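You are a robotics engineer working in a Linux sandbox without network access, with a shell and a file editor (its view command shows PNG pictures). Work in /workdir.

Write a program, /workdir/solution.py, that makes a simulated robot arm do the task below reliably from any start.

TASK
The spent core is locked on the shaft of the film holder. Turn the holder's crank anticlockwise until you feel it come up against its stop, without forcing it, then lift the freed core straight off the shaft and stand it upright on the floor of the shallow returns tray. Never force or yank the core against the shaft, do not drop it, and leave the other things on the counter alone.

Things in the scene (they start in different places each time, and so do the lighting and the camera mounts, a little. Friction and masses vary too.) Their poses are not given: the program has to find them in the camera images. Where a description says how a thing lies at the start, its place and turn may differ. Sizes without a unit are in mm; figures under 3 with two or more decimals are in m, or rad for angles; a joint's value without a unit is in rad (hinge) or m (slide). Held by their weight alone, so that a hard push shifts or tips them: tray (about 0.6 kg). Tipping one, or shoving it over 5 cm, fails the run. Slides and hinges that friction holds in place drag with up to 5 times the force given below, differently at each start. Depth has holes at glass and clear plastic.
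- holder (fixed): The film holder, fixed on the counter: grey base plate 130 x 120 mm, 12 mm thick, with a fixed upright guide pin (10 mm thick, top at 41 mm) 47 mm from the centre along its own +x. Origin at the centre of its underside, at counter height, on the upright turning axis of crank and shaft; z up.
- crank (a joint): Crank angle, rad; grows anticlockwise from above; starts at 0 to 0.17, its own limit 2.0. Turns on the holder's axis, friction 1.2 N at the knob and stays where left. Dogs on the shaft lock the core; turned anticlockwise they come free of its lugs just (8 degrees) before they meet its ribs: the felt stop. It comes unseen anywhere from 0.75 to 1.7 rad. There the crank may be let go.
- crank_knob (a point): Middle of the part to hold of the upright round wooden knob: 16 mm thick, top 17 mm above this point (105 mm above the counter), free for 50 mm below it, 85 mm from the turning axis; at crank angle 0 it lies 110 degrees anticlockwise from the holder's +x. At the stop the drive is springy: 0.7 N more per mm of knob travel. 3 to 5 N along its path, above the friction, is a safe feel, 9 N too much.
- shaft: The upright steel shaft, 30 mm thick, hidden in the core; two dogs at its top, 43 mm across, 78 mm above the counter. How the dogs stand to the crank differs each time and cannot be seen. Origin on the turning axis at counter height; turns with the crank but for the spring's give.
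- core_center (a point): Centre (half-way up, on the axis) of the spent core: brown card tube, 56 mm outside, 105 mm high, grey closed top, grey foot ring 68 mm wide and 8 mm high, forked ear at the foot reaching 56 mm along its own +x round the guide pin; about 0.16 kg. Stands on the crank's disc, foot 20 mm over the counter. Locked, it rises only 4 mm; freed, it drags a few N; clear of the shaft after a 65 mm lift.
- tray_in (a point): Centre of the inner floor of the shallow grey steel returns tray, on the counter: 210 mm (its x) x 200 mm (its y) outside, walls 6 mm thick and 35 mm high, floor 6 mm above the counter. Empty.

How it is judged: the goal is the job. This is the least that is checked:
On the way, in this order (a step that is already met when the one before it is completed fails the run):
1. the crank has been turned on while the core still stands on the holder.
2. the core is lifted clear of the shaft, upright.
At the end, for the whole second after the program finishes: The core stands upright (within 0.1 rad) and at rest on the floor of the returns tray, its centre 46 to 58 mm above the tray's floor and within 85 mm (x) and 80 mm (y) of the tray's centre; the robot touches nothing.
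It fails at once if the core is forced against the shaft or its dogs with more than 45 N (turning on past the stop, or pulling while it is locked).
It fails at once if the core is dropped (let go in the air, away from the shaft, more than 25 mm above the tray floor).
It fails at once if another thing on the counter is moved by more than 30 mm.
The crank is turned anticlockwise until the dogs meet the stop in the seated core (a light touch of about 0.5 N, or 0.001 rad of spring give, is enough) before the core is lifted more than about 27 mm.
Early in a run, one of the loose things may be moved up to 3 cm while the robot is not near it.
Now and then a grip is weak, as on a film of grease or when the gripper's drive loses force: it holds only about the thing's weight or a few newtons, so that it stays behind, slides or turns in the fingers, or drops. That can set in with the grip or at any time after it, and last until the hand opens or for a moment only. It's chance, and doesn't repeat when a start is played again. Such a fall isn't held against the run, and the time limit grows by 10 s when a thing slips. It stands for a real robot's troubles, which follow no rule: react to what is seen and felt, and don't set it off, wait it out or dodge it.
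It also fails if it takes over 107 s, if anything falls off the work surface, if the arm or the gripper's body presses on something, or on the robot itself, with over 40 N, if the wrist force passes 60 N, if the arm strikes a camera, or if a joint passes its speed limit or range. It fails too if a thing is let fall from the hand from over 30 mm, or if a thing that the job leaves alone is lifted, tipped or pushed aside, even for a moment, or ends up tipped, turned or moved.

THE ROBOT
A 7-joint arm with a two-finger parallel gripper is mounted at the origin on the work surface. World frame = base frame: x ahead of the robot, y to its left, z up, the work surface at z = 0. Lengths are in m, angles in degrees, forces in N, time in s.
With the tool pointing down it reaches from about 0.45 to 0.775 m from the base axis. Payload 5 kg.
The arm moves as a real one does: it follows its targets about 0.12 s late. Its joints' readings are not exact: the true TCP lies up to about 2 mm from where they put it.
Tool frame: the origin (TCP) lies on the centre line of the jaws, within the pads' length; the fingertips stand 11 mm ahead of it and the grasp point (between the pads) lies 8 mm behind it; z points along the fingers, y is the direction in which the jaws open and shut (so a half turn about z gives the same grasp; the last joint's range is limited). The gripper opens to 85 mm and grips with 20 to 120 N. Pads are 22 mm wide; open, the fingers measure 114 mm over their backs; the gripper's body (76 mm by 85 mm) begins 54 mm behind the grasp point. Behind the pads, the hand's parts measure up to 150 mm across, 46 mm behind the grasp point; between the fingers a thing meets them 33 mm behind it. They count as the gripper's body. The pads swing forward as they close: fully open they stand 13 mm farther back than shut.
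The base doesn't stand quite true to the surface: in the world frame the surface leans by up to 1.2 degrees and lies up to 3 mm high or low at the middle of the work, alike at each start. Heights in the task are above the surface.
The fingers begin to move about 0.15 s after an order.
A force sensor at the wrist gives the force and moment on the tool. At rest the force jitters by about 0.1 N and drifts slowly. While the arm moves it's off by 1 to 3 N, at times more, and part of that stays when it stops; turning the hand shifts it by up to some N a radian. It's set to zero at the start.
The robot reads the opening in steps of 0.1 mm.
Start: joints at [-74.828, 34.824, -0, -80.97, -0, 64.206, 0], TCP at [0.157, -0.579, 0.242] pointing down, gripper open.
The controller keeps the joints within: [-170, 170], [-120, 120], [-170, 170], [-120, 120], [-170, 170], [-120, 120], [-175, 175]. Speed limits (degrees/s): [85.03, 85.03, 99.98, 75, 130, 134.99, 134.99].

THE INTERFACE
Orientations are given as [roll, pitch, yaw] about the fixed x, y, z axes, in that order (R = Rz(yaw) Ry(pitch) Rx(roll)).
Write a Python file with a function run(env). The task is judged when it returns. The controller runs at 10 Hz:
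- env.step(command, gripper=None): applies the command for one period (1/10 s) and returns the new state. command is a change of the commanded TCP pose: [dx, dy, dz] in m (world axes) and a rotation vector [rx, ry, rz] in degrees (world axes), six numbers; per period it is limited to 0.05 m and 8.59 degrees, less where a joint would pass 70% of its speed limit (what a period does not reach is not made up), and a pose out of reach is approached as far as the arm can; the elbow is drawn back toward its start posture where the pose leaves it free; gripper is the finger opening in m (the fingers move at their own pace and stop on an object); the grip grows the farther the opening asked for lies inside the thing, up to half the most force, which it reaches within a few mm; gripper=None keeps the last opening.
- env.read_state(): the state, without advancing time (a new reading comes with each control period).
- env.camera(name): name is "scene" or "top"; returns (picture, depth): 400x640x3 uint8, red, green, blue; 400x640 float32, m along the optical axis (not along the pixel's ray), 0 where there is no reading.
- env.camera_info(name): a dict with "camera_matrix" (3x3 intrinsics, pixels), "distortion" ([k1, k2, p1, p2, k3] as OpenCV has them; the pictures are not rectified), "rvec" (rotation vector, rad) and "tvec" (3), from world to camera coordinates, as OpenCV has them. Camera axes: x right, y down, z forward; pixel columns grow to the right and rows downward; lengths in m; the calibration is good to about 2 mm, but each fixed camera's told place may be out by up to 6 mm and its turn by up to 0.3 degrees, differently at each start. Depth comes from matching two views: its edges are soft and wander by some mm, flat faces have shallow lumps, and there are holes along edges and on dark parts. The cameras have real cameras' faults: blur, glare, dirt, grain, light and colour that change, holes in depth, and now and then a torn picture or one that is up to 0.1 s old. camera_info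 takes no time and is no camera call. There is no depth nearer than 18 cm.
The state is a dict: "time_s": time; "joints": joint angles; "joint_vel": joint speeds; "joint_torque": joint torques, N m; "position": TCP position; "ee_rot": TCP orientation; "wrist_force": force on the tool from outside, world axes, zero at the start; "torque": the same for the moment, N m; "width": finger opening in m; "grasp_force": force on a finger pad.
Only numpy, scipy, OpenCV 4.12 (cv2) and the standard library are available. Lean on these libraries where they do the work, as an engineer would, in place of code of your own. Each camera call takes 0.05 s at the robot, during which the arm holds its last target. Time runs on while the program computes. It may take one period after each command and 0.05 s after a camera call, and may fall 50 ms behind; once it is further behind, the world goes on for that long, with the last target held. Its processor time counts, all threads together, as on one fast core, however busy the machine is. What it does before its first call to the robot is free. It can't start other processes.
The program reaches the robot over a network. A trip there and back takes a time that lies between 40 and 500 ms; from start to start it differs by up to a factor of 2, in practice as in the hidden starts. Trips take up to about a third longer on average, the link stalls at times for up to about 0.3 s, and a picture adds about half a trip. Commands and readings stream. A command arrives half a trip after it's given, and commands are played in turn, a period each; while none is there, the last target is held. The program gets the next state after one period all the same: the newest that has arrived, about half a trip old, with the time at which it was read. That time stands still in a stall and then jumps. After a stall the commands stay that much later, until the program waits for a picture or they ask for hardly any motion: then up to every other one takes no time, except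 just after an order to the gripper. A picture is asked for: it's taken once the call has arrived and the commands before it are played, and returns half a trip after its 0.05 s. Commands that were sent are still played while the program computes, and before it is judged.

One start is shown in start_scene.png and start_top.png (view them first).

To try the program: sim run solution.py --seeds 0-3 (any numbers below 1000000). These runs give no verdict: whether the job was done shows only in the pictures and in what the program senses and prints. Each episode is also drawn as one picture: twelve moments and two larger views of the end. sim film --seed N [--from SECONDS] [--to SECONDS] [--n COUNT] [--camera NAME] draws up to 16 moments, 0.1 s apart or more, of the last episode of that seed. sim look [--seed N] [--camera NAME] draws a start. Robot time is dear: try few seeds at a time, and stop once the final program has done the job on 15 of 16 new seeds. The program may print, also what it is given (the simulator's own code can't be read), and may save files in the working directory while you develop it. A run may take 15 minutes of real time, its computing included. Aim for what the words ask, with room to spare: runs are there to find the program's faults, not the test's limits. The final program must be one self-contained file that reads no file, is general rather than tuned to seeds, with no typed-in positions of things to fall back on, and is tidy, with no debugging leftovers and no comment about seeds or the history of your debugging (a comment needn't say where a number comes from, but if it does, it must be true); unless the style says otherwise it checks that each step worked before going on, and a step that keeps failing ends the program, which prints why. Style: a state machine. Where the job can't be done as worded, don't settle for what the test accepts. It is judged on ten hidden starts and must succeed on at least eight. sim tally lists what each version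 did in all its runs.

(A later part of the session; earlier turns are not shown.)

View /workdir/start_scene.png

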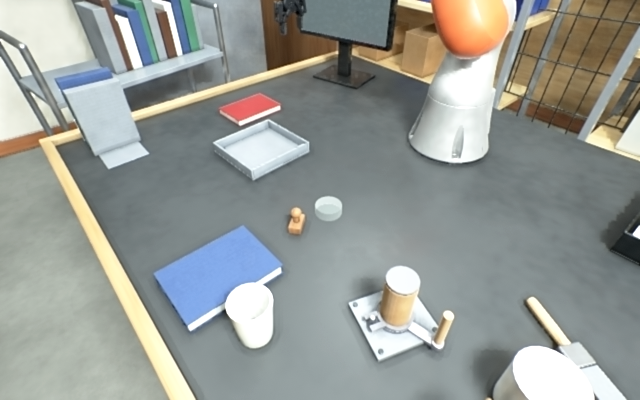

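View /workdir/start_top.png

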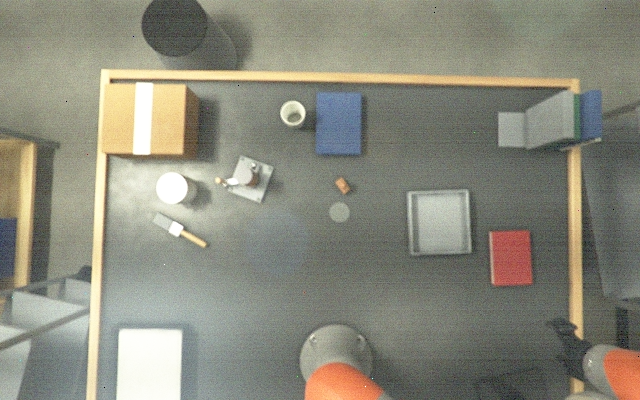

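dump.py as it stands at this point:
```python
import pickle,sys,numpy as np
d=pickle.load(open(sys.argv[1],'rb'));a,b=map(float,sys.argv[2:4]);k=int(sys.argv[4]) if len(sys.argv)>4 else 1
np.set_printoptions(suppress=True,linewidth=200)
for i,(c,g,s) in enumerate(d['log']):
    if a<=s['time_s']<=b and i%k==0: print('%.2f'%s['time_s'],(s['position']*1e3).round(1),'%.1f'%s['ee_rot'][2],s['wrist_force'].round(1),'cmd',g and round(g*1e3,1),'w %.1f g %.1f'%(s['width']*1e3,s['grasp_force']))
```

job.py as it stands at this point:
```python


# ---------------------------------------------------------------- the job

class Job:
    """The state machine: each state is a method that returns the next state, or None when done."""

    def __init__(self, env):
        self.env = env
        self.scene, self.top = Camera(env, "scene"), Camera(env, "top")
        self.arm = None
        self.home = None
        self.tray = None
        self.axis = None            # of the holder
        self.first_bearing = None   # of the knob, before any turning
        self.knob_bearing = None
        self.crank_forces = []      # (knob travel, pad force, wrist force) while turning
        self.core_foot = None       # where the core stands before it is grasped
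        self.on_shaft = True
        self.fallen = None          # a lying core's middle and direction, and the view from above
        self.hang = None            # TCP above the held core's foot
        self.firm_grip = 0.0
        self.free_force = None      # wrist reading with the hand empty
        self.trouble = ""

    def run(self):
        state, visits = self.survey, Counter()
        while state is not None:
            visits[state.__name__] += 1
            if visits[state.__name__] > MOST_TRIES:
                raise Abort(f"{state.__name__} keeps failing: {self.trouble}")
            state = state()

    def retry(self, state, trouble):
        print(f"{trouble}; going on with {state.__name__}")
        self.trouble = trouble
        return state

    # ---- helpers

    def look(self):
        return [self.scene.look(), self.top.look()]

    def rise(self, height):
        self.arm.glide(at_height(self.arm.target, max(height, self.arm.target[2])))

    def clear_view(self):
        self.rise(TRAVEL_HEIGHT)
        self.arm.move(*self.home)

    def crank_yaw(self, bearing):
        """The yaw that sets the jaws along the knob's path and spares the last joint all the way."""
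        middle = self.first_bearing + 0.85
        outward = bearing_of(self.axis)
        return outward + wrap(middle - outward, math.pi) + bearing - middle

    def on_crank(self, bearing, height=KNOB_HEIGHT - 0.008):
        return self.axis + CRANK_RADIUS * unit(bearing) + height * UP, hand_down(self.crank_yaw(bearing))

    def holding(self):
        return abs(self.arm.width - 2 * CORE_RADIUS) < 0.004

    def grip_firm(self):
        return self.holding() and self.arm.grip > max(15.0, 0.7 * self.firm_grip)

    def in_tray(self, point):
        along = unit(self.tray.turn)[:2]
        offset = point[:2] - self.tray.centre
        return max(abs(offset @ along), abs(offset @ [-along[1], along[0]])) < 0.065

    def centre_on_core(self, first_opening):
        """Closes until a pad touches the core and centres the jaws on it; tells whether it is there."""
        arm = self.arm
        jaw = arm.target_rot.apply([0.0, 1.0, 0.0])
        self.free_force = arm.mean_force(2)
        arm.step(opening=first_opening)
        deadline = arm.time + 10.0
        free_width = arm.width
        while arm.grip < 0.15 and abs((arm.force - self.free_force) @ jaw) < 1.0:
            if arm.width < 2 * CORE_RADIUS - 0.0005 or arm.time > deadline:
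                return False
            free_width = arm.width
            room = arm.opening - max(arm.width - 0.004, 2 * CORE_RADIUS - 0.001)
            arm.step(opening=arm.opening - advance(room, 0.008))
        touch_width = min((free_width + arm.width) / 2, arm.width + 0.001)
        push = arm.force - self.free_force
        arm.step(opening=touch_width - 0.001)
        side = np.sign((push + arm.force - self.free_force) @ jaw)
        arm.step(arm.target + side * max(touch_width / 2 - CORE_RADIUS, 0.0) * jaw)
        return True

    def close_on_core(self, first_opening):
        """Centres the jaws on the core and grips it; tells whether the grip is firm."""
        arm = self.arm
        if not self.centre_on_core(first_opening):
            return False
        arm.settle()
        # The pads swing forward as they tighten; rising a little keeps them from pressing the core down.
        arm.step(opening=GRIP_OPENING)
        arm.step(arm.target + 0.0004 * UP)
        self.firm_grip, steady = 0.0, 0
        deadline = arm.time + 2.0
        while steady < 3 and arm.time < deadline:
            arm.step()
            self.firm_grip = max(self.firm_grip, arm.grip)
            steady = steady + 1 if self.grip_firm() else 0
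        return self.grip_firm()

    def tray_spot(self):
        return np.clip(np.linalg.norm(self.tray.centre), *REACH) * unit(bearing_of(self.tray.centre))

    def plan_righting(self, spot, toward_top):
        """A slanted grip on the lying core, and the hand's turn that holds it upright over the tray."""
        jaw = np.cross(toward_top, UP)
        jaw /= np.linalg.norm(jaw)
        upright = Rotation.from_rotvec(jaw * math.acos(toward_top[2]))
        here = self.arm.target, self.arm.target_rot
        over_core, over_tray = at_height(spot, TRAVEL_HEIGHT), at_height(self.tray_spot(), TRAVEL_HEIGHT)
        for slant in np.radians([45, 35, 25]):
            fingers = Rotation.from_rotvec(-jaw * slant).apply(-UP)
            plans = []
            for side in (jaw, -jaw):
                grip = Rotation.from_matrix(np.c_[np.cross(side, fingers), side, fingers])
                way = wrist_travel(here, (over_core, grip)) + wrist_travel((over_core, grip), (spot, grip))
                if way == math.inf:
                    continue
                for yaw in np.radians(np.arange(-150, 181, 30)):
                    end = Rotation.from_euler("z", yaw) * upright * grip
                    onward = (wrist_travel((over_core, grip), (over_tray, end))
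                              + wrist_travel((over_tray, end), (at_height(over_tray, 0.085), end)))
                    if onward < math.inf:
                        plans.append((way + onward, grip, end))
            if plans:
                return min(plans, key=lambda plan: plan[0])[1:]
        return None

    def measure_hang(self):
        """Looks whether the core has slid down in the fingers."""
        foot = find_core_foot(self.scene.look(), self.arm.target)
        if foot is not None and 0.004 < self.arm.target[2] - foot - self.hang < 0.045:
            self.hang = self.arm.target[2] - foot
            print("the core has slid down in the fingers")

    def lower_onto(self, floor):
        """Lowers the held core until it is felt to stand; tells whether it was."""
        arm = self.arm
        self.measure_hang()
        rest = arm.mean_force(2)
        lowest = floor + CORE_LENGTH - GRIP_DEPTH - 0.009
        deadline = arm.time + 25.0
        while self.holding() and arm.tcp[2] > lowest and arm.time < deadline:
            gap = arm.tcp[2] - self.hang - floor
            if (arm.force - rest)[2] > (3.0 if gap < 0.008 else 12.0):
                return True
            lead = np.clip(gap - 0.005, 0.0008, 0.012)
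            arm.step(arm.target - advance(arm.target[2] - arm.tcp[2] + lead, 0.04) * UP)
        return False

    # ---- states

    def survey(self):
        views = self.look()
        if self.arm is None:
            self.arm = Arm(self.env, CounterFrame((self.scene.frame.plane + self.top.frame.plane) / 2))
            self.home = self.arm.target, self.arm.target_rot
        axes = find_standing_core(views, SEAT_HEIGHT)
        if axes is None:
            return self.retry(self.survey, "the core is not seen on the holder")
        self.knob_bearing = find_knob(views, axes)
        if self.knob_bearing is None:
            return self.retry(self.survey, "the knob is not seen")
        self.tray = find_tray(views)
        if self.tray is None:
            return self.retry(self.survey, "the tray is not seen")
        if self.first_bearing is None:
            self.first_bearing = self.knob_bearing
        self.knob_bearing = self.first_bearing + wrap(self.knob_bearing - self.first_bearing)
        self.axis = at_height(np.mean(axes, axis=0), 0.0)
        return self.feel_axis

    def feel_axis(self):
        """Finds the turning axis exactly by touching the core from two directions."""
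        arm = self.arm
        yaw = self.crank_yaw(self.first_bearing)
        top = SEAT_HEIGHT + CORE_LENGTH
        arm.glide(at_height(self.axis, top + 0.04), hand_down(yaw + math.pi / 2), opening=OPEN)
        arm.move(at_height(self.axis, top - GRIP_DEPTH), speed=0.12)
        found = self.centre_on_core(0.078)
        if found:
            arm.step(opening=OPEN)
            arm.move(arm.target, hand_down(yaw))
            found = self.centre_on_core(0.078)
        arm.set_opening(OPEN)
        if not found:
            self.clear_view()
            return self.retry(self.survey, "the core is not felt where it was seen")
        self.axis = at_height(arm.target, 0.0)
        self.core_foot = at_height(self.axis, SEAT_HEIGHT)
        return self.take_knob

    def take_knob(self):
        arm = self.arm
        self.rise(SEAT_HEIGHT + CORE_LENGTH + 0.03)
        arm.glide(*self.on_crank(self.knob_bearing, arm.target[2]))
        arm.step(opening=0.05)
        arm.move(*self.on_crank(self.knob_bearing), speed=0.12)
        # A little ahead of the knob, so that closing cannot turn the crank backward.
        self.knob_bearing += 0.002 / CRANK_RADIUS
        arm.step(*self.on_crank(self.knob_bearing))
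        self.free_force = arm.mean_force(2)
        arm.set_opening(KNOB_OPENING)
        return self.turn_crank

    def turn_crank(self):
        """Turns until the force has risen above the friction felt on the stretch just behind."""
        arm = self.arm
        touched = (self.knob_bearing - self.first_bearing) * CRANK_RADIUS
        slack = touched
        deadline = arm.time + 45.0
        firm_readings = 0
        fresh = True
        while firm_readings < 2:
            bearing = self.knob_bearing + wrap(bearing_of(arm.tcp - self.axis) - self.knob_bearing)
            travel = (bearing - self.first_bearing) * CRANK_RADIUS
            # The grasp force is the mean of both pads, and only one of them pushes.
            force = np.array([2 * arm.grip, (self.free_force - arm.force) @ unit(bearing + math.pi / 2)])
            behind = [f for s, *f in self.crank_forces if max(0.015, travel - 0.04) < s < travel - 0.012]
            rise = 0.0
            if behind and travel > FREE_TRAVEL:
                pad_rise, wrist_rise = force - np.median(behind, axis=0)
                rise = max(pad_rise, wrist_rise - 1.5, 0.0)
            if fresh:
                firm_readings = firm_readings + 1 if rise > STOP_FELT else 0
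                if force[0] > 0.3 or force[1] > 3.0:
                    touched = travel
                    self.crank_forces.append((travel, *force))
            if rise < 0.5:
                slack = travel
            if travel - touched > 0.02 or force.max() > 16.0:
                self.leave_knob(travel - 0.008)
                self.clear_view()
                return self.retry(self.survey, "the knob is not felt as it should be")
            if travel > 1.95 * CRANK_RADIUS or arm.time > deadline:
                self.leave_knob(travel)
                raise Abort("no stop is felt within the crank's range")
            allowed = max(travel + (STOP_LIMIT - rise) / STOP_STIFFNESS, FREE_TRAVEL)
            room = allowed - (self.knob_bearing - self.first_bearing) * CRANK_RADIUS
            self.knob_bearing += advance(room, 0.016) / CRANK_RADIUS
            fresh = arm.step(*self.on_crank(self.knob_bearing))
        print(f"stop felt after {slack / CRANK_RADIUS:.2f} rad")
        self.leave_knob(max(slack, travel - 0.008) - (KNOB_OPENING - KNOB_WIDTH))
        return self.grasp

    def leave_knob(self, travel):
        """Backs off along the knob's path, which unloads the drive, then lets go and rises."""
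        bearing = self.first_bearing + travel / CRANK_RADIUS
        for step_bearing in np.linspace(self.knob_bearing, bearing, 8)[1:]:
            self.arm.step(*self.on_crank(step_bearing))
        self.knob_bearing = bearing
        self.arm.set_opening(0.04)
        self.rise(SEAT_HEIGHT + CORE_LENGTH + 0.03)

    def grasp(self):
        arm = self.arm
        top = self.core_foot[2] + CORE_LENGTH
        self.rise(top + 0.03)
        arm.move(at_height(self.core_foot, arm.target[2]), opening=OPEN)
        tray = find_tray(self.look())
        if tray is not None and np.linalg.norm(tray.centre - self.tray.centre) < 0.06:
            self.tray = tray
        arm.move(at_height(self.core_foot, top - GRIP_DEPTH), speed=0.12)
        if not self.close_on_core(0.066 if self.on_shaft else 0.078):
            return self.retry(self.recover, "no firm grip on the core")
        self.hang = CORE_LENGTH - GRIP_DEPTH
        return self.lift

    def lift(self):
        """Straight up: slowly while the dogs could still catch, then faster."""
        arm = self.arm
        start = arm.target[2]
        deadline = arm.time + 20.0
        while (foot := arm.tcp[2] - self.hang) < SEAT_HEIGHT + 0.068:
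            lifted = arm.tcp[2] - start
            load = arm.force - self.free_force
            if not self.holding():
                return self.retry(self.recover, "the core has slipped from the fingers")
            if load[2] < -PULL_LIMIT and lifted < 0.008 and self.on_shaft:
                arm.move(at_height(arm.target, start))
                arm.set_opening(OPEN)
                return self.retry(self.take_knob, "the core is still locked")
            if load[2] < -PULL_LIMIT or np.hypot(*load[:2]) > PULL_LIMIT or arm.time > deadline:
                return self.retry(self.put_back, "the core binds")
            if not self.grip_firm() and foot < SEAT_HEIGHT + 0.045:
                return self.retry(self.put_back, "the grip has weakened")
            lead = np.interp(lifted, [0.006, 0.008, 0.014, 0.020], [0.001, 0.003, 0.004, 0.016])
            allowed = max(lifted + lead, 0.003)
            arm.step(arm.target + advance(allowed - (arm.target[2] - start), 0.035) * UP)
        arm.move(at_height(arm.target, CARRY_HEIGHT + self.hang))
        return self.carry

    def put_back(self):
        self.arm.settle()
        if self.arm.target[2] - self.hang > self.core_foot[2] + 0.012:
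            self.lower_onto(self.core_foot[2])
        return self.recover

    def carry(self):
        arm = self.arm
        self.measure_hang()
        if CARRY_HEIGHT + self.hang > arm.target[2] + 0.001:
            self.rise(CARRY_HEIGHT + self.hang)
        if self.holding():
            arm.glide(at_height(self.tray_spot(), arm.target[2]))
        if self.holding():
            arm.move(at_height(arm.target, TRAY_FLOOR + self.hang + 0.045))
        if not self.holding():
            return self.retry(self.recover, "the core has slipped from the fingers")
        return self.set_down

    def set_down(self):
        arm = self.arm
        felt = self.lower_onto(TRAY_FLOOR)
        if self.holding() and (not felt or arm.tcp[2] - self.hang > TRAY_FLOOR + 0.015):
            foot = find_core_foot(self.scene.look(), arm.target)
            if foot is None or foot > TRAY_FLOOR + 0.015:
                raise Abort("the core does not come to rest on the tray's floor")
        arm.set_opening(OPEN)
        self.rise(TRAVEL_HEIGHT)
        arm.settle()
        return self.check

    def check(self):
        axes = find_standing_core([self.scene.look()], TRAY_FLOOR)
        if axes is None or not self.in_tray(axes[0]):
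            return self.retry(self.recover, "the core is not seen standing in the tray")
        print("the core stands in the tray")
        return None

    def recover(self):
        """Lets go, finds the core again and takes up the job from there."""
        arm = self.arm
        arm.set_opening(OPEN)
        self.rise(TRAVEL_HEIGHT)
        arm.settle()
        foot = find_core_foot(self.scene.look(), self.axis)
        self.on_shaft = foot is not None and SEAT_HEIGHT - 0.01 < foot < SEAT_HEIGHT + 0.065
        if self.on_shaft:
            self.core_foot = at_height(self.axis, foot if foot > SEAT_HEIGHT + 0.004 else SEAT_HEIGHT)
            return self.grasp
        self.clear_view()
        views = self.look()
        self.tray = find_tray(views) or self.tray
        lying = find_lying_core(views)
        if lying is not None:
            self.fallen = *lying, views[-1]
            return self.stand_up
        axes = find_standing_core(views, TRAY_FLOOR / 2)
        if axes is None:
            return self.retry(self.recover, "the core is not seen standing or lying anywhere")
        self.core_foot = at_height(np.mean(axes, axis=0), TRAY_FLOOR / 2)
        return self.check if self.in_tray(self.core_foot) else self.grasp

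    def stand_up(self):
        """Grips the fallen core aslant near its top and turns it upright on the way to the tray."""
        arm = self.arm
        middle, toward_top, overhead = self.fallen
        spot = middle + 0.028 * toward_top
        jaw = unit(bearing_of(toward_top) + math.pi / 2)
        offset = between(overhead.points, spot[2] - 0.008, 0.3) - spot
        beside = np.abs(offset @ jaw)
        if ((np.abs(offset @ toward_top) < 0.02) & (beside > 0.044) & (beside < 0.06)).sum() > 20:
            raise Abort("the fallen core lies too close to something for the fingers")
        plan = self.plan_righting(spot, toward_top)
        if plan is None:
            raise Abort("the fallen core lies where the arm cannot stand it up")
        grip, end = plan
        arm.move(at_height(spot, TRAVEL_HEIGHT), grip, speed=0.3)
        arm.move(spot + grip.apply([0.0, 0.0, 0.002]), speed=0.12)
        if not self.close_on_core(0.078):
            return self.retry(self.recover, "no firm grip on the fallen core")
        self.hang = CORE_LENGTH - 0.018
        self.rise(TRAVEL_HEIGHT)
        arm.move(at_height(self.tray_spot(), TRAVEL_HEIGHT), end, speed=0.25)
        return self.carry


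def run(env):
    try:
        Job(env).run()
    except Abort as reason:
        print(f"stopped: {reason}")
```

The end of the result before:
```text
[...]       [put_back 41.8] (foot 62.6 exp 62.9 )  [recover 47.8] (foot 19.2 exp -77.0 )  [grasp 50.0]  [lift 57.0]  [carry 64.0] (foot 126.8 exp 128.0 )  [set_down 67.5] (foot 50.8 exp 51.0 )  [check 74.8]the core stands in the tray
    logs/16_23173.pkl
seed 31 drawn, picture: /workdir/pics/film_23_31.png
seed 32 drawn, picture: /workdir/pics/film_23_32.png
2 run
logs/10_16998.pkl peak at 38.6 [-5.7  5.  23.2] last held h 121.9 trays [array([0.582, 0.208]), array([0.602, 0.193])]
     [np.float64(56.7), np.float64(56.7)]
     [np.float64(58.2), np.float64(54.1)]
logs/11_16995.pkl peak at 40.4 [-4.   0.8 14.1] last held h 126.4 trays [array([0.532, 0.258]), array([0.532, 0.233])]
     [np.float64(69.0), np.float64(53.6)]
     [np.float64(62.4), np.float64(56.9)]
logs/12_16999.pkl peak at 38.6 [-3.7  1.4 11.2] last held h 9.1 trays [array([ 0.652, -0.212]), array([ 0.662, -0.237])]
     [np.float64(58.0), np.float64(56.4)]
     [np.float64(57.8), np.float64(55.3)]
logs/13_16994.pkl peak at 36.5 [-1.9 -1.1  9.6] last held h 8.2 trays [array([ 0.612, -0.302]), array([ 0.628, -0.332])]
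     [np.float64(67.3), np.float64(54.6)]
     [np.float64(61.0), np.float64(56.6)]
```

```bash
cd /workdir; python3 dump.py logs/14_21814.pkl 28.5 32.5; python3 dump.py logs/15_23172.pkl 66.5 73 2
```

```text
28.52 [490.6 225.1 100.3] -66.2 [-0.4  0.7 -0.1] cmd None w 85.0 g 0.0
28.62 [490.5 225.   95.6] -66.2 [-0.5  0.1 -0.9] cmd None w 85.0 g 0.0
28.71 [490.5 225.   93.9] -66.2 [ 0.2 -0.1 -0.3] cmd None w 85.0 g 0.0
28.82 [490.6 225.   93.3] -66.2 [-0.1 -0.1  0.2] cmd None w 85.0 g 0.0
28.92 [490.6 225.   93.2] -66.2 [ 0.1 -0.   0.2] cmd None w 85.0 g 0.0
29.00 [490.6 225.   93.2] -66.2 [-0.1 -0.2  0.3] cmd None w 85.0 g 0.0
29.12 [490.6 225.   93.2] -66.2 [-0.  -0.1  0.2] cmd None w 85.0 g 0.0
29.22 [490.6 225.   93.2] -66.2 [-0.  -0.1  0.2] cmd 66.0 w 85.0 g 0.0
29.31 [490.6 225.   93.2] -66.2 [-0.  -0.2  0.3] cmd 66.0 w 85.0 g 0.0
29.40 [490.6 225.   93.2] -66.2 [-0.1 -0.   0.2] cmd 66.0 w 85.0 g 0.0
29.51 [490.6 225.   93.2] -66.2 [ 0.  -0.1  0.3] cmd 66.0 w 77.3 g 0.0
29.62 [493.1 226.3  94.4] -66.2 [18.6  9.5 17.4] cmd 66.0 w 66.4 g 10.3
29.73 [493.1 226.3  94.4] -66.2 [18.7  9.7 17.4] cmd 66.4 w 66.2 g 10.7
29.82 [493.1 226.3  94.4] -66.2 [18.8  9.8 17.4] cmd None w 66.2 g 10.7
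29.92 [493.1 226.3  94.4] -66.2 [18.7  9.7 17.4] cmd None w 66.2 g 10.7
30.02 [493.7 226.5  94.1] -66.2 [4.7 3.  7. ] cmd None w 66.4 g 3.1
30.12 [495.  226.9  93.3] -66.2 [0.2 0.1 0.2] cmd None w 66.4 g 0.0
30.21 [495.6 227.2  93.2] -66.2 [-0.3  0.  -0. ] cmd None w 66.4 g 0.0
30.32 [495.8 227.3  93.2] -66.2 [-0.3 -0.3  0.2] cmd None w 66.4 g 0.0
30.42 [495.8 227.3  93.2] -66.2 [-0.4 -0.1  0.2] cmd 50.0 w 66.4 g 0.0
30.52 [495.8 227.3  93.2] -66.2 [-0.3 -0.1  0.2] cmd None w 66.4 g 0.0
30.62 [495.8 227.3  93.2] -66.2 [-0.2 -0.   0.1] cmd None w 66.4 g 0.0
30.73 [497.1 228.   93.9] -66.2 [23.7 11.7 25.2] cmd None w 57.1 g 12.6
30.82 [497.9 228.4  94.6] -66.2 [16.2  9.  13.3] cmd None w 55.0 g 60.8
30.93 [497.9 228.4  94.6] -66.2 [16.6  9.2 12.2] cmd None w 55.0 g 60.8
31.02 [497.9 228.4  94.6] -66.2 [16.6  9.4 11.9] cmd None w 55.0 g 60.8
31.12 [497.9 228.4  94.6] -66.2 [16.6  9.4 12. ] cmd None w 55.0 g 60.8
31.23 [497.9 228.4  94.6] -66.2 [16.6  9.4 11.9] cmd None w 55.0 g 60.8
31.31 [497.9 228.4  94.6] -66.2 [16.6  9.3 11.9] cmd None w 55.0 g 60.8
31.41 [497.9 228.4  94.6] -66.2 [16.6  9.4 12. ] cmd None w 55.0 g 60.8
31.52 [497.9 228.4  94.6] -66.2 [16.6  9.3 11.9] cmd None w 55.0 g 60.8
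31.62 [497.9 228.4  94.6] -66.2 [16.6  9.5 12. ] cmd None w 55.0 g 60.8
31.71 [497.9 228.4  94.6] -66.2 [16.7  9.4 12. ] cmd None w 55.0 g 60.8
31.82 [497.9 228.4  94.6] -66.2 [16.6  9.4 11.9] cmd None w 55.0 g 60.8
31.93 [497.9 228.4  94.6] -66.2 [16.6  9.4 12. ] cmd None w 55.0 g 60.8
32.02 [497.9 228.4  94.6] -66.2 [16.6  9.4 11.9] cmd None w 55.0 g 60.8
32.12 [497.9 228.4  94.6] -66.2 [16.7  9.4 12. ] cmd None w 55.0 g 60.9
32.22 [497.9 228.4  94.6] -66.2 [16.8  9.4 11.9] cmd None w 55.0 g 60.9
32.30 [497.9 228.4  94.6] -66.2 [16.6  9.4 11.9] cmd None w 55.0 g 60.9
32.42 [497.9 228.4  94.6] -66.2 [16.8  9.4 11.8] cmd None w 55.0 g 60.9
66.59 [625.7 213.8 131.7] 4.0 [-0.2  0.5 -2.4] cmd None w 55.0 g 63.8
66.76 [625.8 213.8 128.3] 4.0 [-0.7 -0.4 -1.5] cmd None w 55.0 g 63.8
67.27 [625.9 213.8 128.1] 4.0 [-0.6 -0.3 -1.4] cmd None w 55.0 g 63.8
67.46 [625.9 213.8 128.1] 4.0 [-0.7 -0.2 -1.5] cmd None w 55.0 g 63.8
67.66 [626.  213.8 125.6] 4.0 [-1.4 -0.2 -1.3] cmd None w 55.0 g 63.8
67.86 [626.  213.7 118.9] 4.0 [-0.  -0.2 -0.9] cmd None w 55.0 g 63.8
68.03 [626.1 213.7 114.2] 4.0 [-0.8 -0.4 -1.1] cmd None w 55.0 g 63.8
68.27 [626.1 213.6 107.3] 4.0 [-0.2 -0.8 -1.5] cmd None w 55.0 g 63.8
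68.46 [626.2 213.6 102.1] 4.0 [-0.1  0.4 -1.5] cmd None w 55.0 g 63.8
68.67 [626.3 213.5  95.8] 4.0 [-0.8 -0.3 -1.6] cmd None w 55.0 g 63.8
68.86 [626.3 213.4  90.8] 4.0 [-0.6 -0.2 -1.9] cmd None w 55.0 g 63.8
69.06 [626.3 213.4  88.6] 4.0 [-0.5 -0.5 -1.4] cmd None w 55.0 g 63.8
69.27 [626.4 213.4  88.2] 4.0 [-0.6 -0.4 -1.2] cmd None w 55.0 g 63.8
69.46 [626.4 213.4  87.7] 4.0 [-0.7 -0.4 -1.1] cmd None w 55.0 g 63.8
69.65 [626.4 213.4  87.4] 4.0 [-0.7 -0.4 -1.2] cmd None w 55.0 g 63.8
69.65 [626.4 213.4  87.4] 4.0 [-0.7 -0.4 -1.2] cmd None w 55.0 g 63.8
70.05 [626.4 213.4  86.7] 4.0 [-0.8 -0.5 -1.3] cmd None w 55.0 g 63.8
70.26 [626.4 213.4  86.5] 4.0 [-0.6 -0.4 -1.3] cmd None w 55.0 g 63.8
70.47 [626.4 213.4  86. ] 4.0 [-0.7 -0.3 -1.2] cmd None w 55.0 g 63.8
70.66 [626.4 213.4  85.7] 4.0 [-0.6 -0.3 -1.3] cmd None w 55.0 g 63.8
70.85 [626.4 213.4  85.3] 4.0 [-0.6 -0.3 -1.3] cmd None w 55.0 g 63.8
71.07 [626.4 213.4  84.9] 4.0 [-0.7 -0.3 -1.2] cmd None w 55.0 g 63.8
71.27 [626.4 213.4  84.5] 4.0 [-0.6 -0.2 -1.5] cmd None w 55.0 g 63.8
71.47 [626.4 213.4  84.2] 4.0 [-0.7 -0.2 -1.2] cmd None w 55.0 g 63.8
71.66 [626.4 213.4  83.8] 4.0 [-0.9 -0.2 -1.3] cmd None w 55.0 g 63.8
71.86 [626.4 213.4  83.4] 4.0 [-0.9 -0.3 -1.2] cmd None w 55.0 g 63.8
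72.04 [626.4 213.4  83.1] 4.0 [-0.8 -0.2 -1.4] cmd None w 55.0 g 63.8
72.26 [626.6 213.4  82.9] 4.0 [-1.6 -1.   6.6] cmd 85.0 w 55.0 g 64.6
72.46 [626.7 213.4  82.9] 4.0 [-2.7 -1.3 11.9] cmd None w 55.0 g 65.2
72.67 [626.5 213.4  82.4] 4.0 [-0.8 -0.2  0.1] cmd None w 78.1 g 0.0
72.87 [626.5 213.4  82.4] 4.0 [-0.8 -0.2  0.1] cmd None w 85.0 g 0.0
```

```bash
cd /workdir; python3 dump.py logs/14_21814.pkl 6 16.5;  python3 dump.py logs/7_10631.pkl 6 40 25; python3 dump.py logs/14_21814.pkl 19.5 25 2
```

```text
6.09 [496.4 221.5 105.3] 1.1 [-0.1 -0.1  0.2] cmd None w 85.0 g 0.0
6.20 [496.4 221.3  97.9] 1.1 [ 0.1  0.2 -0.5] cmd None w 85.0 g 0.0
6.29 [496.4 221.3  94.7] 1.1 [ 0.1 -0.  -0.5] cmd None w 85.0 g 0.0
6.39 [496.4 221.3  93.6] 1.1 [ 0.1  0.  -0. ] cmd None w 85.0 g 0.0
6.49 [496.5 221.3  93.4] 1.1 [0.1 0.  0.1] cmd None w 85.0 g 0.0
6.60 [496.5 221.3  93.3] 1.1 [0.2 0.1 0.2] cmd None w 85.0 g 0.0
6.68 [496.5 221.3  93.3] 1.1 [0.3 0.2 0.2] cmd None w 85.0 g 0.0
6.80 [496.5 221.3  93.3] 1.1 [0.3 0.1 0.2] cmd 78.0 w 85.0 g 0.0
6.88 [496.5 221.3  93.3] 1.1 [0.2 0.1 0.4] cmd 78.0 w 85.0 g 0.0
7.00 [496.5 221.3  93.3] 1.1 [0.4 0.2 0.3] cmd 78.0 w 85.0 g 0.0
7.09 [496.5 221.3  93.3] 1.1 [0.3 0.1 0.3] cmd 78.0 w 85.0 g 0.0
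7.17 [496.5 221.3  93.3] 1.1 [0.3 0.1 0.3] cmd 78.0 w 84.4 g 0.0
7.29 [496.5 221.3  93.3] 1.1 [0.2 0.  0.3] cmd 78.0 w 78.0 g 0.0
7.39 [496.5 221.3  93.3] 1.1 [0.2 0.2 0.3] cmd 77.2 w 78.0 g 0.0
7.49 [496.5 221.3  93.3] 1.1 [0.3 0.1 0.3] cmd 76.4 w 78.0 g 0.0
7.59 [496.5 221.3  93.3] 1.1 [0.2 0.2 0.3] cmd 75.6 w 78.0 g 0.0
7.69 [496.5 221.3  93.3] 1.1 [0.2 0.2 0.3] cmd 74.8 w 78.0 g 0.0
7.80 [496.5 221.3  93.3] 1.1 [0.2 0.1 0.2] cmd 74.3 w 77.3 g 0.0
7.90 [496.5 221.3  93.3] 1.1 [0.2 0.1 0.2] cmd 73.7 w 76.4 g 0.0
7.98 [496.5 221.3  93.3] 1.1 [0.2 0.1 0.2] cmd 72.9 w 75.9 g 0.0
8.08 [496.5 221.3  93.3] 1.1 [0.3 0.1 0.3] cmd 72.3 w 75.0 g 0.0
8.19 [496.5 221.3  93.3] 1.1 [0.1 0.1 0.2] cmd 71.5 w 74.3 g 0.0
8.30 [496.5 221.3  93.3] 1.1 [0.2 0.1 0.3] cmd 70.8 w 73.8 g 0.0
8.40 [496.5 221.3  93.3] 1.1 [0.3 0.1 0.1] cmd 70.2 w 73.1 g 0.0
8.49 [496.5 221.3  93.3] 1.1 [0.4 0.1 0.3] cmd 69.5 w 72.4 g 0.0
8.59 [496.5 221.3  93.3] 1.1 [0.2 0.1 0.2] cmd 68.8 w 71.7 g 0.0
8.70 [496.5 221.3  93.3] 1.1 [0.3 0.1 0.2] cmd 68.1 w 70.8 g 0.0
8.78 [496.5 221.3  93.3] 1.1 [0.3 0.1 0.3] cmd 67.4 w 70.6 g 0.0
8.86 [496.5 221.3  93.3] 1.1 [ 0.2 -0.   0.3] cmd 66.9 w 70.1 g 0.0
8.99 [496.5 221.3  93.3] 1.1 [ 0.2 -0.   0.3] cmd 66.4 w 69.0 g 0.0
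9.10 [496.5 221.3  93.3] 1.1 [ 0.3 -0.   0.3] cmd 65.6 w 68.2 g 0.0
9.18 [496.5 221.3  93.3] 1.1 [0.3 0.  0.2] cmd 64.8 w 67.6 g 0.0
9.30 [496.5 221.3  93.3] 1.1 [0.3 0.1 0.3] cmd 64.1 w 66.9 g 0.0
9.37 [496.5 221.3  93.3] 1.1 [0.2 0.  0.4] cmd 63.4 w 66.9 g 0.0
9.50 [496.5 221.3  93.3] 1.1 [ 0.3 -0.   0.2] cmd 63.1 w 65.7 g 0.0
9.57 [496.5 221.3  93.3] 1.1 [0.2 0.1 0.2] cmd 62.3 w 65.2 g 0.0
9.69 [496.5 221.3  93.3] 1.1 [0.1 0.1 0.3] cmd 61.7 w 64.3 g 0.0
9.77 [496.5 221.3  93.3] 1.1 [0.2 0.1 0.2] cmd 60.9 w 64.1 g 0.0
9.88 [496.5 221.3  93.3] 1.1 [0.1 0.8 1. ] cmd 60.4 w 63.3 g 0.5
9.97 [496.5 221.3  93.3] 1.1 [-0.   0.6  0.9] cmd 62.7 w 63.1 g 0.3
10.09 [496.5 221.4  93.3] 1.1 [0.1 0.1 0.7] cmd None w 61.7 g 0.2
10.20 [496.5 221.3  93.3] 1.1 [0.1 0.7 0.9] cmd 85.0 w 60.9 g 0.5
10.28 [496.5 221.4  93.3] 1.1 [0.  1.8 2.4] cmd None w 60.6 g 0.9
10.40 [496.5 221.7  93.3] 1.1 [ 0.3 -0.6  0.4] cmd None w 62.4 g 0.0
10.47 [496.4 223.3  93.3] 1.1 [0.4 0.8 0.2] cmd None w 62.7 g 0.0
10.59 [496.4 224.8  93.3] 1.0 [0.3 0.1 0.3] cmd None w 65.1 g 0.0
10.69 [496.4 225.1  93.2] 0.5 [0.2 0.2 0.3] cmd None w 78.7 g 0.0
10.80 [496.4 225.1  93.2] -1.3 [ 0.1  0.  -0. ] cmd None w 85.0 g 0.0
10.89 [496.4 225.1  93.2] -3.9 [-0.2 -0.1 -0.4] cmd None w 85.0 g 0.0
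11.00 [496.4 225.1  93.2] -8.3 [ 0.5  0.7 -0. ] cmd None w 85.0 g 0.0
11.08 [496.3 225.1  93.2] -12.6 [-0.4 -0.3  0.2] cmd None w 85.0 g 0.0
11.19 [496.3 225.1  93.2] -19.1 [-0.   0.2  0.1] cmd None w 85.0 g 0.0
11.28 [496.3 225.1  93.2] -25.3 [1.  0.2 0.2] cmd None w 85.0 g 0.0
11.40 [496.3 225.1  93.2] -33.8 [-0.7 -0.3 -0.2] cmd None w 85.0 g 0.0
11.47 [496.3 225.1  93.2] -39.6 [-0.1  0.7 -0.1] cmd None w 85.0 g 0.0
11.58 [496.3 225.1  93.2] -48.0 [-0.5 -0.3 -0.5] cmd None w 85.0 g 0.0
11.68 [496.3 225.1  93.2] -55.0 [ 0.7 -0.6 -0.6] cmd None w 85.0 g 0.0
11.78 [496.3 225.1  93.2] -62.9 [0.9 0.2 0.7] cmd None w 85.0 g 0.0
11.88 [496.3 225.1  93.2] -69.1 [-0.1 -0.5  0.6] cmd None w 85.0 g 0.0
11.99 [496.4 225.1  93.2] -76.0 [0.  1.3 0.2] cmd None w 85.0 g 0.0
12.09 [496.4 225.1  93.2] -80.9 [0.1 0.  0.7] cmd None w 85.0 g 0.0
12.18 [496.4 225.1  93.2] -84.3 [-0.1  0.3 -0.1] cmd None w 85.0 g 0.0
12.29 [496.4 225.1  93.2] -87.1 [-0.  -0.4  0.2] cmd None w 85.0 g 0.0
12.40 [496.4 225.1  93.2] -88.4 [ 0.1 -0.3  0.2] cmd None w 85.0 g 0.0
12.48 [496.4 225.1  93.2] -88.8 [-0.1 -0.1  0.3] cmd None w 85.0 g 0.0
12.59 [496.4 225.1  93.2] -88.9 [-0.  -0.   0.3] cmd None w 85.0 g 0.0
12.69 [496.4 225.1  93.2] -88.9 [-0.  -0.2 -0.1] cmd None w 85.0 g 0.0
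12.79 [496.4 225.1  93.2] -88.9 [-0.  -0.1  0.1] cmd 78.0 w 85.0 g 0.0
12.90 [496.4 225.1  93.2] -88.9 [-0.  -0.1  0.1] cmd 78.0 w 85.0 g 0.0
12.99 [496.4 225.1  93.2] -88.9 [ 0.  -0.1 -0.1] cmd 78.0 w 85.0 g 0.0
13.09 [496.4 225.1  93.2] -88.9 [ 0.1 -0.   0.1] cmd 78.0 w 85.0 g 0.0
13.11 [496.4 225.1  93.2] -88.9 [ 0. -0.  0.] cmd 78.0 w 85.0 g 0.0
13.29 [496.4 225.1  93.2] -88.9 [-0.  -0.1  0.2] cmd 78.0 w 78.0 g 0.0
13.39 [496.4 225.1  93.2] -88.9 [0.  0.1 0.1] cmd 77.2 w 78.0 g 0.0
13.49 [496.4 225.1  93.2] -88.9 [ 0.  -0.1  0. ] cmd 76.4 w 78.0 g 0.0
13.60 [496.4 225.1  93.2] -88.9 [-0.1  0.   0. ] cmd 75.6 w 78.0 g 0.0
13.69 [496.4 225.1  93.2] -88.9 [-0.1 -0.1  0.1] cmd 74.8 w 78.0 g 0.0
13.80 [496.4 225.1  93.2] -88.9 [-0.  -0.  -0.1] cmd 74.3 w 77.3 g 0.0
13.90 [496.4 225.1  93.2] -88.9 [ 0.  -0.1 -0. ] cmd 73.7 w 76.4 g 0.0
13.97 [496.4 225.1  93.2] -88.9 [0.2 0.  0. ] cmd 72.9 w 76.0 g 0.0
14.09 [496.4 225.1  93.2] -88.9 [0. 0. 0.] cmd 72.4 w 74.9 g 0.0
14.20 [496.4 225.1  93.2] -88.9 [ 0.  -0.1  0.1] cmd 71.6 w 74.3 g 0.0
14.30 [496.4 225.1  93.2] -88.9 [-0.1 -0.1 -0.1] cmd 70.8 w 73.8 g 0.0
14.40 [496.4 225.1  93.2] -88.9 [-0.1 -0.1  0. ] cmd 70.2 w 73.1 g 0.0
14.50 [496.4 225.1  93.2] -88.9 [-0.1 -0.   0.1] cmd 69.5 w 72.4 g 0.0
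14.59 [496.4 225.1  93.2] -88.9 [-0.1 -0.   0. ] cmd 68.8 w 71.7 g 0.0
14.69 [496.4 225.1  93.3] -88.9 [-0.1  0.  -0. ] cmd 68.1 w 71.0 g 0.0
14.79 [496.4 225.1  93.2] -88.9 [ 0.  -0.1  0.2] cmd 67.4 w 70.3 g 0.0
14.88 [496.4 225.1  93.2] -88.9 [-0.   0.1  0.1] cmd 66.7 w 69.7 g 0.0
15.00 [496.4 225.1  93.2] -88.9 [-0.1 -0.   0.1] cmd 66.1 w 68.9 g 0.0
15.09 [496.4 225.1  93.2] -88.9 [-0.  0. -0.] cmd 65.4 w 68.3 g 0.0
15.11 [496.4 225.1  93.2] -88.9 [-0.  -0.   0.2] cmd 64.7 w 68.2 g 0.0
15.29 [496.4 225.1  93.3] -88.9 [-0.1 -0.3  0.5] cmd 64.4 w 66.9 g 0.4
15.39 [496.5 225.1  93.3] -88.9 [-0.  -0.1  0.5] cmd 66.5 w 66.2 g 0.4
15.49 [496.5 225.1  93.3] -88.9 [-0.4 -0.2  0.4] cmd None w 65.5 g 0.3
15.59 [496.5 225.2  93.3] -88.9 [ 0.2 -0.2  0.6] cmd 85.0 w 64.8 g 0.5
15.70 [496.5 225.1  93.3] -88.9 [0.7 0.2 1. ] cmd None w 64.4 g 0.4
15.79 [496.1 225.1  93.3] -88.9 [ 1.1 -0.3  0.5] cmd None w 66.1 g 0.0
15.88 [493.9 225.2  93.5] -88.9 [15.4 -0.6  3.7] cmd None w 66.6 g 8.0
16.00 [492.6 225.2  93.8] -88.9 [ 1.5  0.1 -1.1] cmd None w 70.1 g 0.6
16.08 [490.8 225.   93.3] -88.9 [-0.3  0.2  0. ] cmd None w 81.2 g 0.0
16.20 [490.6 225.   93.2] -88.9 [ 0.1 -0.   0.1] cmd None w 85.0 g 0.0
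16.27 [490.6 225.   93.2] -88.9 [-0.  -0.   0.1] cmd None w 85.0 g 0.0
16.36 [490.6 225.   93.2] -88.9 [0.1 0.1 0. ] cmd None w 85.0 g 0.0
16.49 [490.6 225.   93.2] -88.9 [ 0.1 -0.1 -0. ] cmd None w 85.0 g 0.0
8.33 [496.8 221.2  93.4] -0.3 [0.2 0.2 0.2] cmd 71.3 w 74.3 g 0.0
10.82 [496.8 225.2  93.3] -6.6 [-0.2  0.1  0.4] cmd None w 85.0 g 0.0
13.33 [496.9 225.2  93.3] -90.4 [ 0.  -0.1  0. ] cmd 76.4 w 78.0 g 0.0
15.82 [497.8 225.2  93.4] -90.4 [-0.9 -0.1  0.1] cmd None w 64.8 g 0.0
18.33 [502.3 310.3 101.2] -90.4 [-0.2 -0.1  0.1] cmd None w 50.0 g 0.0
20.82 [489.8 309.   75.2] -81.6 [ 2.8 -0.3 -1.5] cmd None w 22.0 g 1.7
23.33 [456.3 296.5  75.1] -57.3 [ 3.5  1.3 -3.3] cmd None w 22.0 g 1.6
25.83 [434.4 276.4  75.2] -37.2 [ 3.1  2.  -3.6] cmd None w 22.0 g 1.6
28.33 [420.9 250.   75.4] -17.0 [ 3.   2.4 -2.7] cmd None w 22.0 g 1.6
30.82 [417.2 222.1  75.8] 2.1 [ 2.2  3.9 -2.3] cmd None w 22.0 g 1.9
33.33 [417.  229.1  75.6] -2.8 [0.1 0.1 0.2] cmd None w 40.0 g 0.0
36.69 [501.4 225.9 151.3] -2.8 [0.2 0.  0.2] cmd None w 85.0 g 0.0
39.17 [501.8 225.2  93.4] -2.8 [0.1 0.1 0.4] cmd 60.4 w 62.9 g 0.0
19.57 [487.3 309.7  75.1] -87.7 [-0.4  0.   0.2] cmd None w 50.0 g 0.0
19.80 [487.6 309.9  75.3] -87.6 [5.2 1.9 2.7] cmd None w 31.8 g 1.5
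19.99 [487.6 309.9  75.3] -87.6 [3.4 0.9 3.5] cmd None w 22.0 g 1.7
20.17 [487.5 309.9  75.3] -87.5 [3.6 0.8 3.4] cmd None w 22.0 g 1.7
20.39 [485.  309.5  75.3] -85.8 [ 3.6 -2.1  3.4] cmd None w 22.0 g 1.7
20.60 [481.6 309.1  75.2] -83.6 [ 3.5 -2.9  0.7] cmd None w 22.0 g 1.7
20.78 [478.7 308.7  75.1] -81.6 [ 3.5 -2.5  0. ] cmd None w 22.0 g 1.7
21.00 [475.3 308.1  75.1] -79.3 [ 3.5 -2.4  0.5] cmd None w 22.0 g 1.7
21.19 [472.3 307.5  75.1] -77.2 [ 5.  -2.2  0.7] cmd None w 22.0 g 1.7
21.38 [469.3 306.8  75.1] -75.2 [ 4.3 -2.5 -0. ] cmd None w 22.0 g 1.7
21.60 [466.  305.9  75.1] -72.8 [ 4.3 -2.2 -0.4] cmd None w 22.0 g 1.7
21.78 [463.2 305.   75.1] -70.8 [ 3.6 -1.4 -0.5] cmd None w 22.0 g 1.7
21.98 [460.2 303.9  75.1] -68.7 [ 3.7 -1.1  0.1] cmd None w 22.0 g 1.7
22.20 [457.  302.6  75.1] -66.3 [ 4.2 -1.5  0.8] cmd None w 22.0 g 1.7
22.39 [454.2 301.3  75.1] -64.3 [ 4.4 -1.2 -0.1] cmd None w 22.0 g 1.7
22.60 [451.9 300.1  75. ] -62.5 [ 4.2 -1.  -0.2] cmd None w 22.0 g 1.7
22.78 [450.2 299.3  75.1] -61.2 [ 4.6 -1.1  0.1] cmd None w 22.0 g 1.7
23.00 [447.6 297.8  75. ] -59.2 [ 4.1 -0.6  0.4] cmd None w 22.0 g 1.7
23.20 [446.3 297.   75.1] -58.2 [ 4.3 -1.  -0.2] cmd None w 22.0 g 1.7
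23.37 [446.2 296.9  75. ] -58.1 [ 4.5 -0.8 -0.1] cmd None w 22.0 g 1.7
23.60 [446.9 297.6  75. ] -59.0 [-0.   0.1 -0. ] cmd None w 22.0 g 0.0
23.79 [449.7 299.2  75. ] -61.1 [-0.1 -0.   0.1] cmd None w 22.0 g 0.0
23.98 [452.3 300.6  74.9] -63.2 [-3.3 -1.5  1.9] cmd 40.0 w 22.0 g 1.7
24.19 [455.3 302.3  74.9] -65.6 [-4.6  1.6  2. ] cmd None w 22.0 g 2.0
24.38 [456.4 302.5  75. ] -66.1 [-0.1  0.2  0.2] cmd None w 36.5 g 0.0
24.60 [456.4 302.6  75. ] -66.2 [-0.2  0.   0.3] cmd None w 40.0 g 0.0
24.80 [456.4 302.5  75.3] -66.2 [-0.3 -0.3 -0.2] cmd None w 40.0 g 0.0
24.99 [456.2 302.6  86. ] -66.2 [-0.8 -0.3 -1.4] cmd None w 40.0 g 0.0
```

```bash
cd /workdir; python3 - <<'E'
s=open('job.py').read()
a=s.index("    def centre_on_core"); b=s.index("    def close_on_core")
s=s[:a]+'''    def centre_on_core(self, first_opening):
        """Closes gently on the core and centres the jaws on it; tells whether it is there.

        The width at the first touch gives the size of the offset. The core yields at first,
        so the side is taken only from the clear push that comes once its play is used up.
        """
        arm = self.arm
        jaw = arm.target_rot.apply([0.0, 1.0, 0.0])
        self.free_force = arm.mean_force(2)
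        arm.step(opening=first_opening)
        deadline = arm.time + 12.0
        touch_width = None
        while True:
            push = (arm.force - self.free_force) @ jaw
            if touch_width is None and (arm.grip > 0.1 or abs(push) > 1.5):
                touch_width = arm.width + 0.0004
            if arm.grip > abs(push) + 2.0:    # both pads bear on it
                offset = 0.0
                break
            if abs(push) > 1.5:
                offset = math.copysign(max(min(touch_width, arm.width + 0.003) / 2 - CORE_RADIUS, 0.0), push)
                break
            if arm.width < 2 * CORE_RADIUS - 0.0015 or arm.time > deadline:
                return False
            lead = 0.004 if touch_width is None else 0.002
            room = arm.opening - max(arm.width - lead, 2 * CORE_RADIUS - 0.002)
            arm.step(opening=arm.opening - advance(room, 0.008))
        arm.step(opening=touch_width)
        arm.step(arm.target + offset * jaw)
        return True

'''+s[b:]
open('job.py','w').write(s)
s=open('log.py').read()
s=s.replace("_run=run","""_cc=Job.centre_on_core
def cc(self,o):
    p=self.arm.target; r=_cc(self,o); print(' (shift %.1f)'%(np.linalg.norm(self.arm.target-p)*1e3),end=''); return r
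Job.centre_on_core=cc
_run=run""")
open('log.py','w').write(s)
E
cat base.py arm.py job.py inj_lock.py log.py > t.py; sim run t.py --seeds 11;sim run t.py --seeds 33
```

```text
seed 11: ran (80.47 s, 0.5 s of it while the program computed)
  peaks (forces smoothed over 0.04 s; joint_speed as a share of its limit): {'wrist_N': 23.54, 'joint_speed': 0.48}
  printed:
      [survey 0.0]  [feel_axis 0.5] (shift 3.6) (shift 4.5)  [take_knob 18.2]  [turn_crank 21.9] FAKE EARLY STOPstop felt after 0.47 rad
      [grasp 27.1] (shift 0.0)  [lift 33.8]the core is still locked; going on with take_knob
      [take_knob 36.8]  [turn_crank 40.4]stop felt after 1.58 rad
      [grasp 52.4] (shift 0.8)  [lift 59.4]  [carry 67.3] (foot 128.8 exp 128.0 )  [set_down 71.1] (foot 48.3 exp 51.0 )  [check 78.7]the core stands in the tray
    logs/17_25752.pkl
seed 11 drawn, picture: /workdir/pics/film_24_11.png
1 run
seed 33: ran (77.2 s, 0.72 s of it while the program computed)
  peaks (forces smoothed over 0.04 s; joint_speed as a share of its limit): {'wrist_N': 24.46, 'joint_speed': 0.48}
  printed:
      [survey 0.0]  [feel_axis 0.6] (shift 0.0) (shift 3.7)  [take_knob 17.4]  [turn_crank 21.1] FAKE EARLY STOPstop felt after 0.46 rad
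      [grasp 26.1] (shift 0.0)  [lift 33.0]the core is still locked; going on with take_knob
      [take_knob 36.0]  [turn_crank 39.6]stop felt after 1.47 rad
      [grasp 50.3] (shift 0.8)  [lift 57.7]  [carry 64.7] (foot 129.7 exp 128.0 )  [set_down 68.1] (foot 54.1 exp 51.0 )  [check 75.5]the core stands in the tray
    logs/18_26809.pkl
seed 33 drawn, picture: /workdir/pics/film_25_33.png
1 run
```

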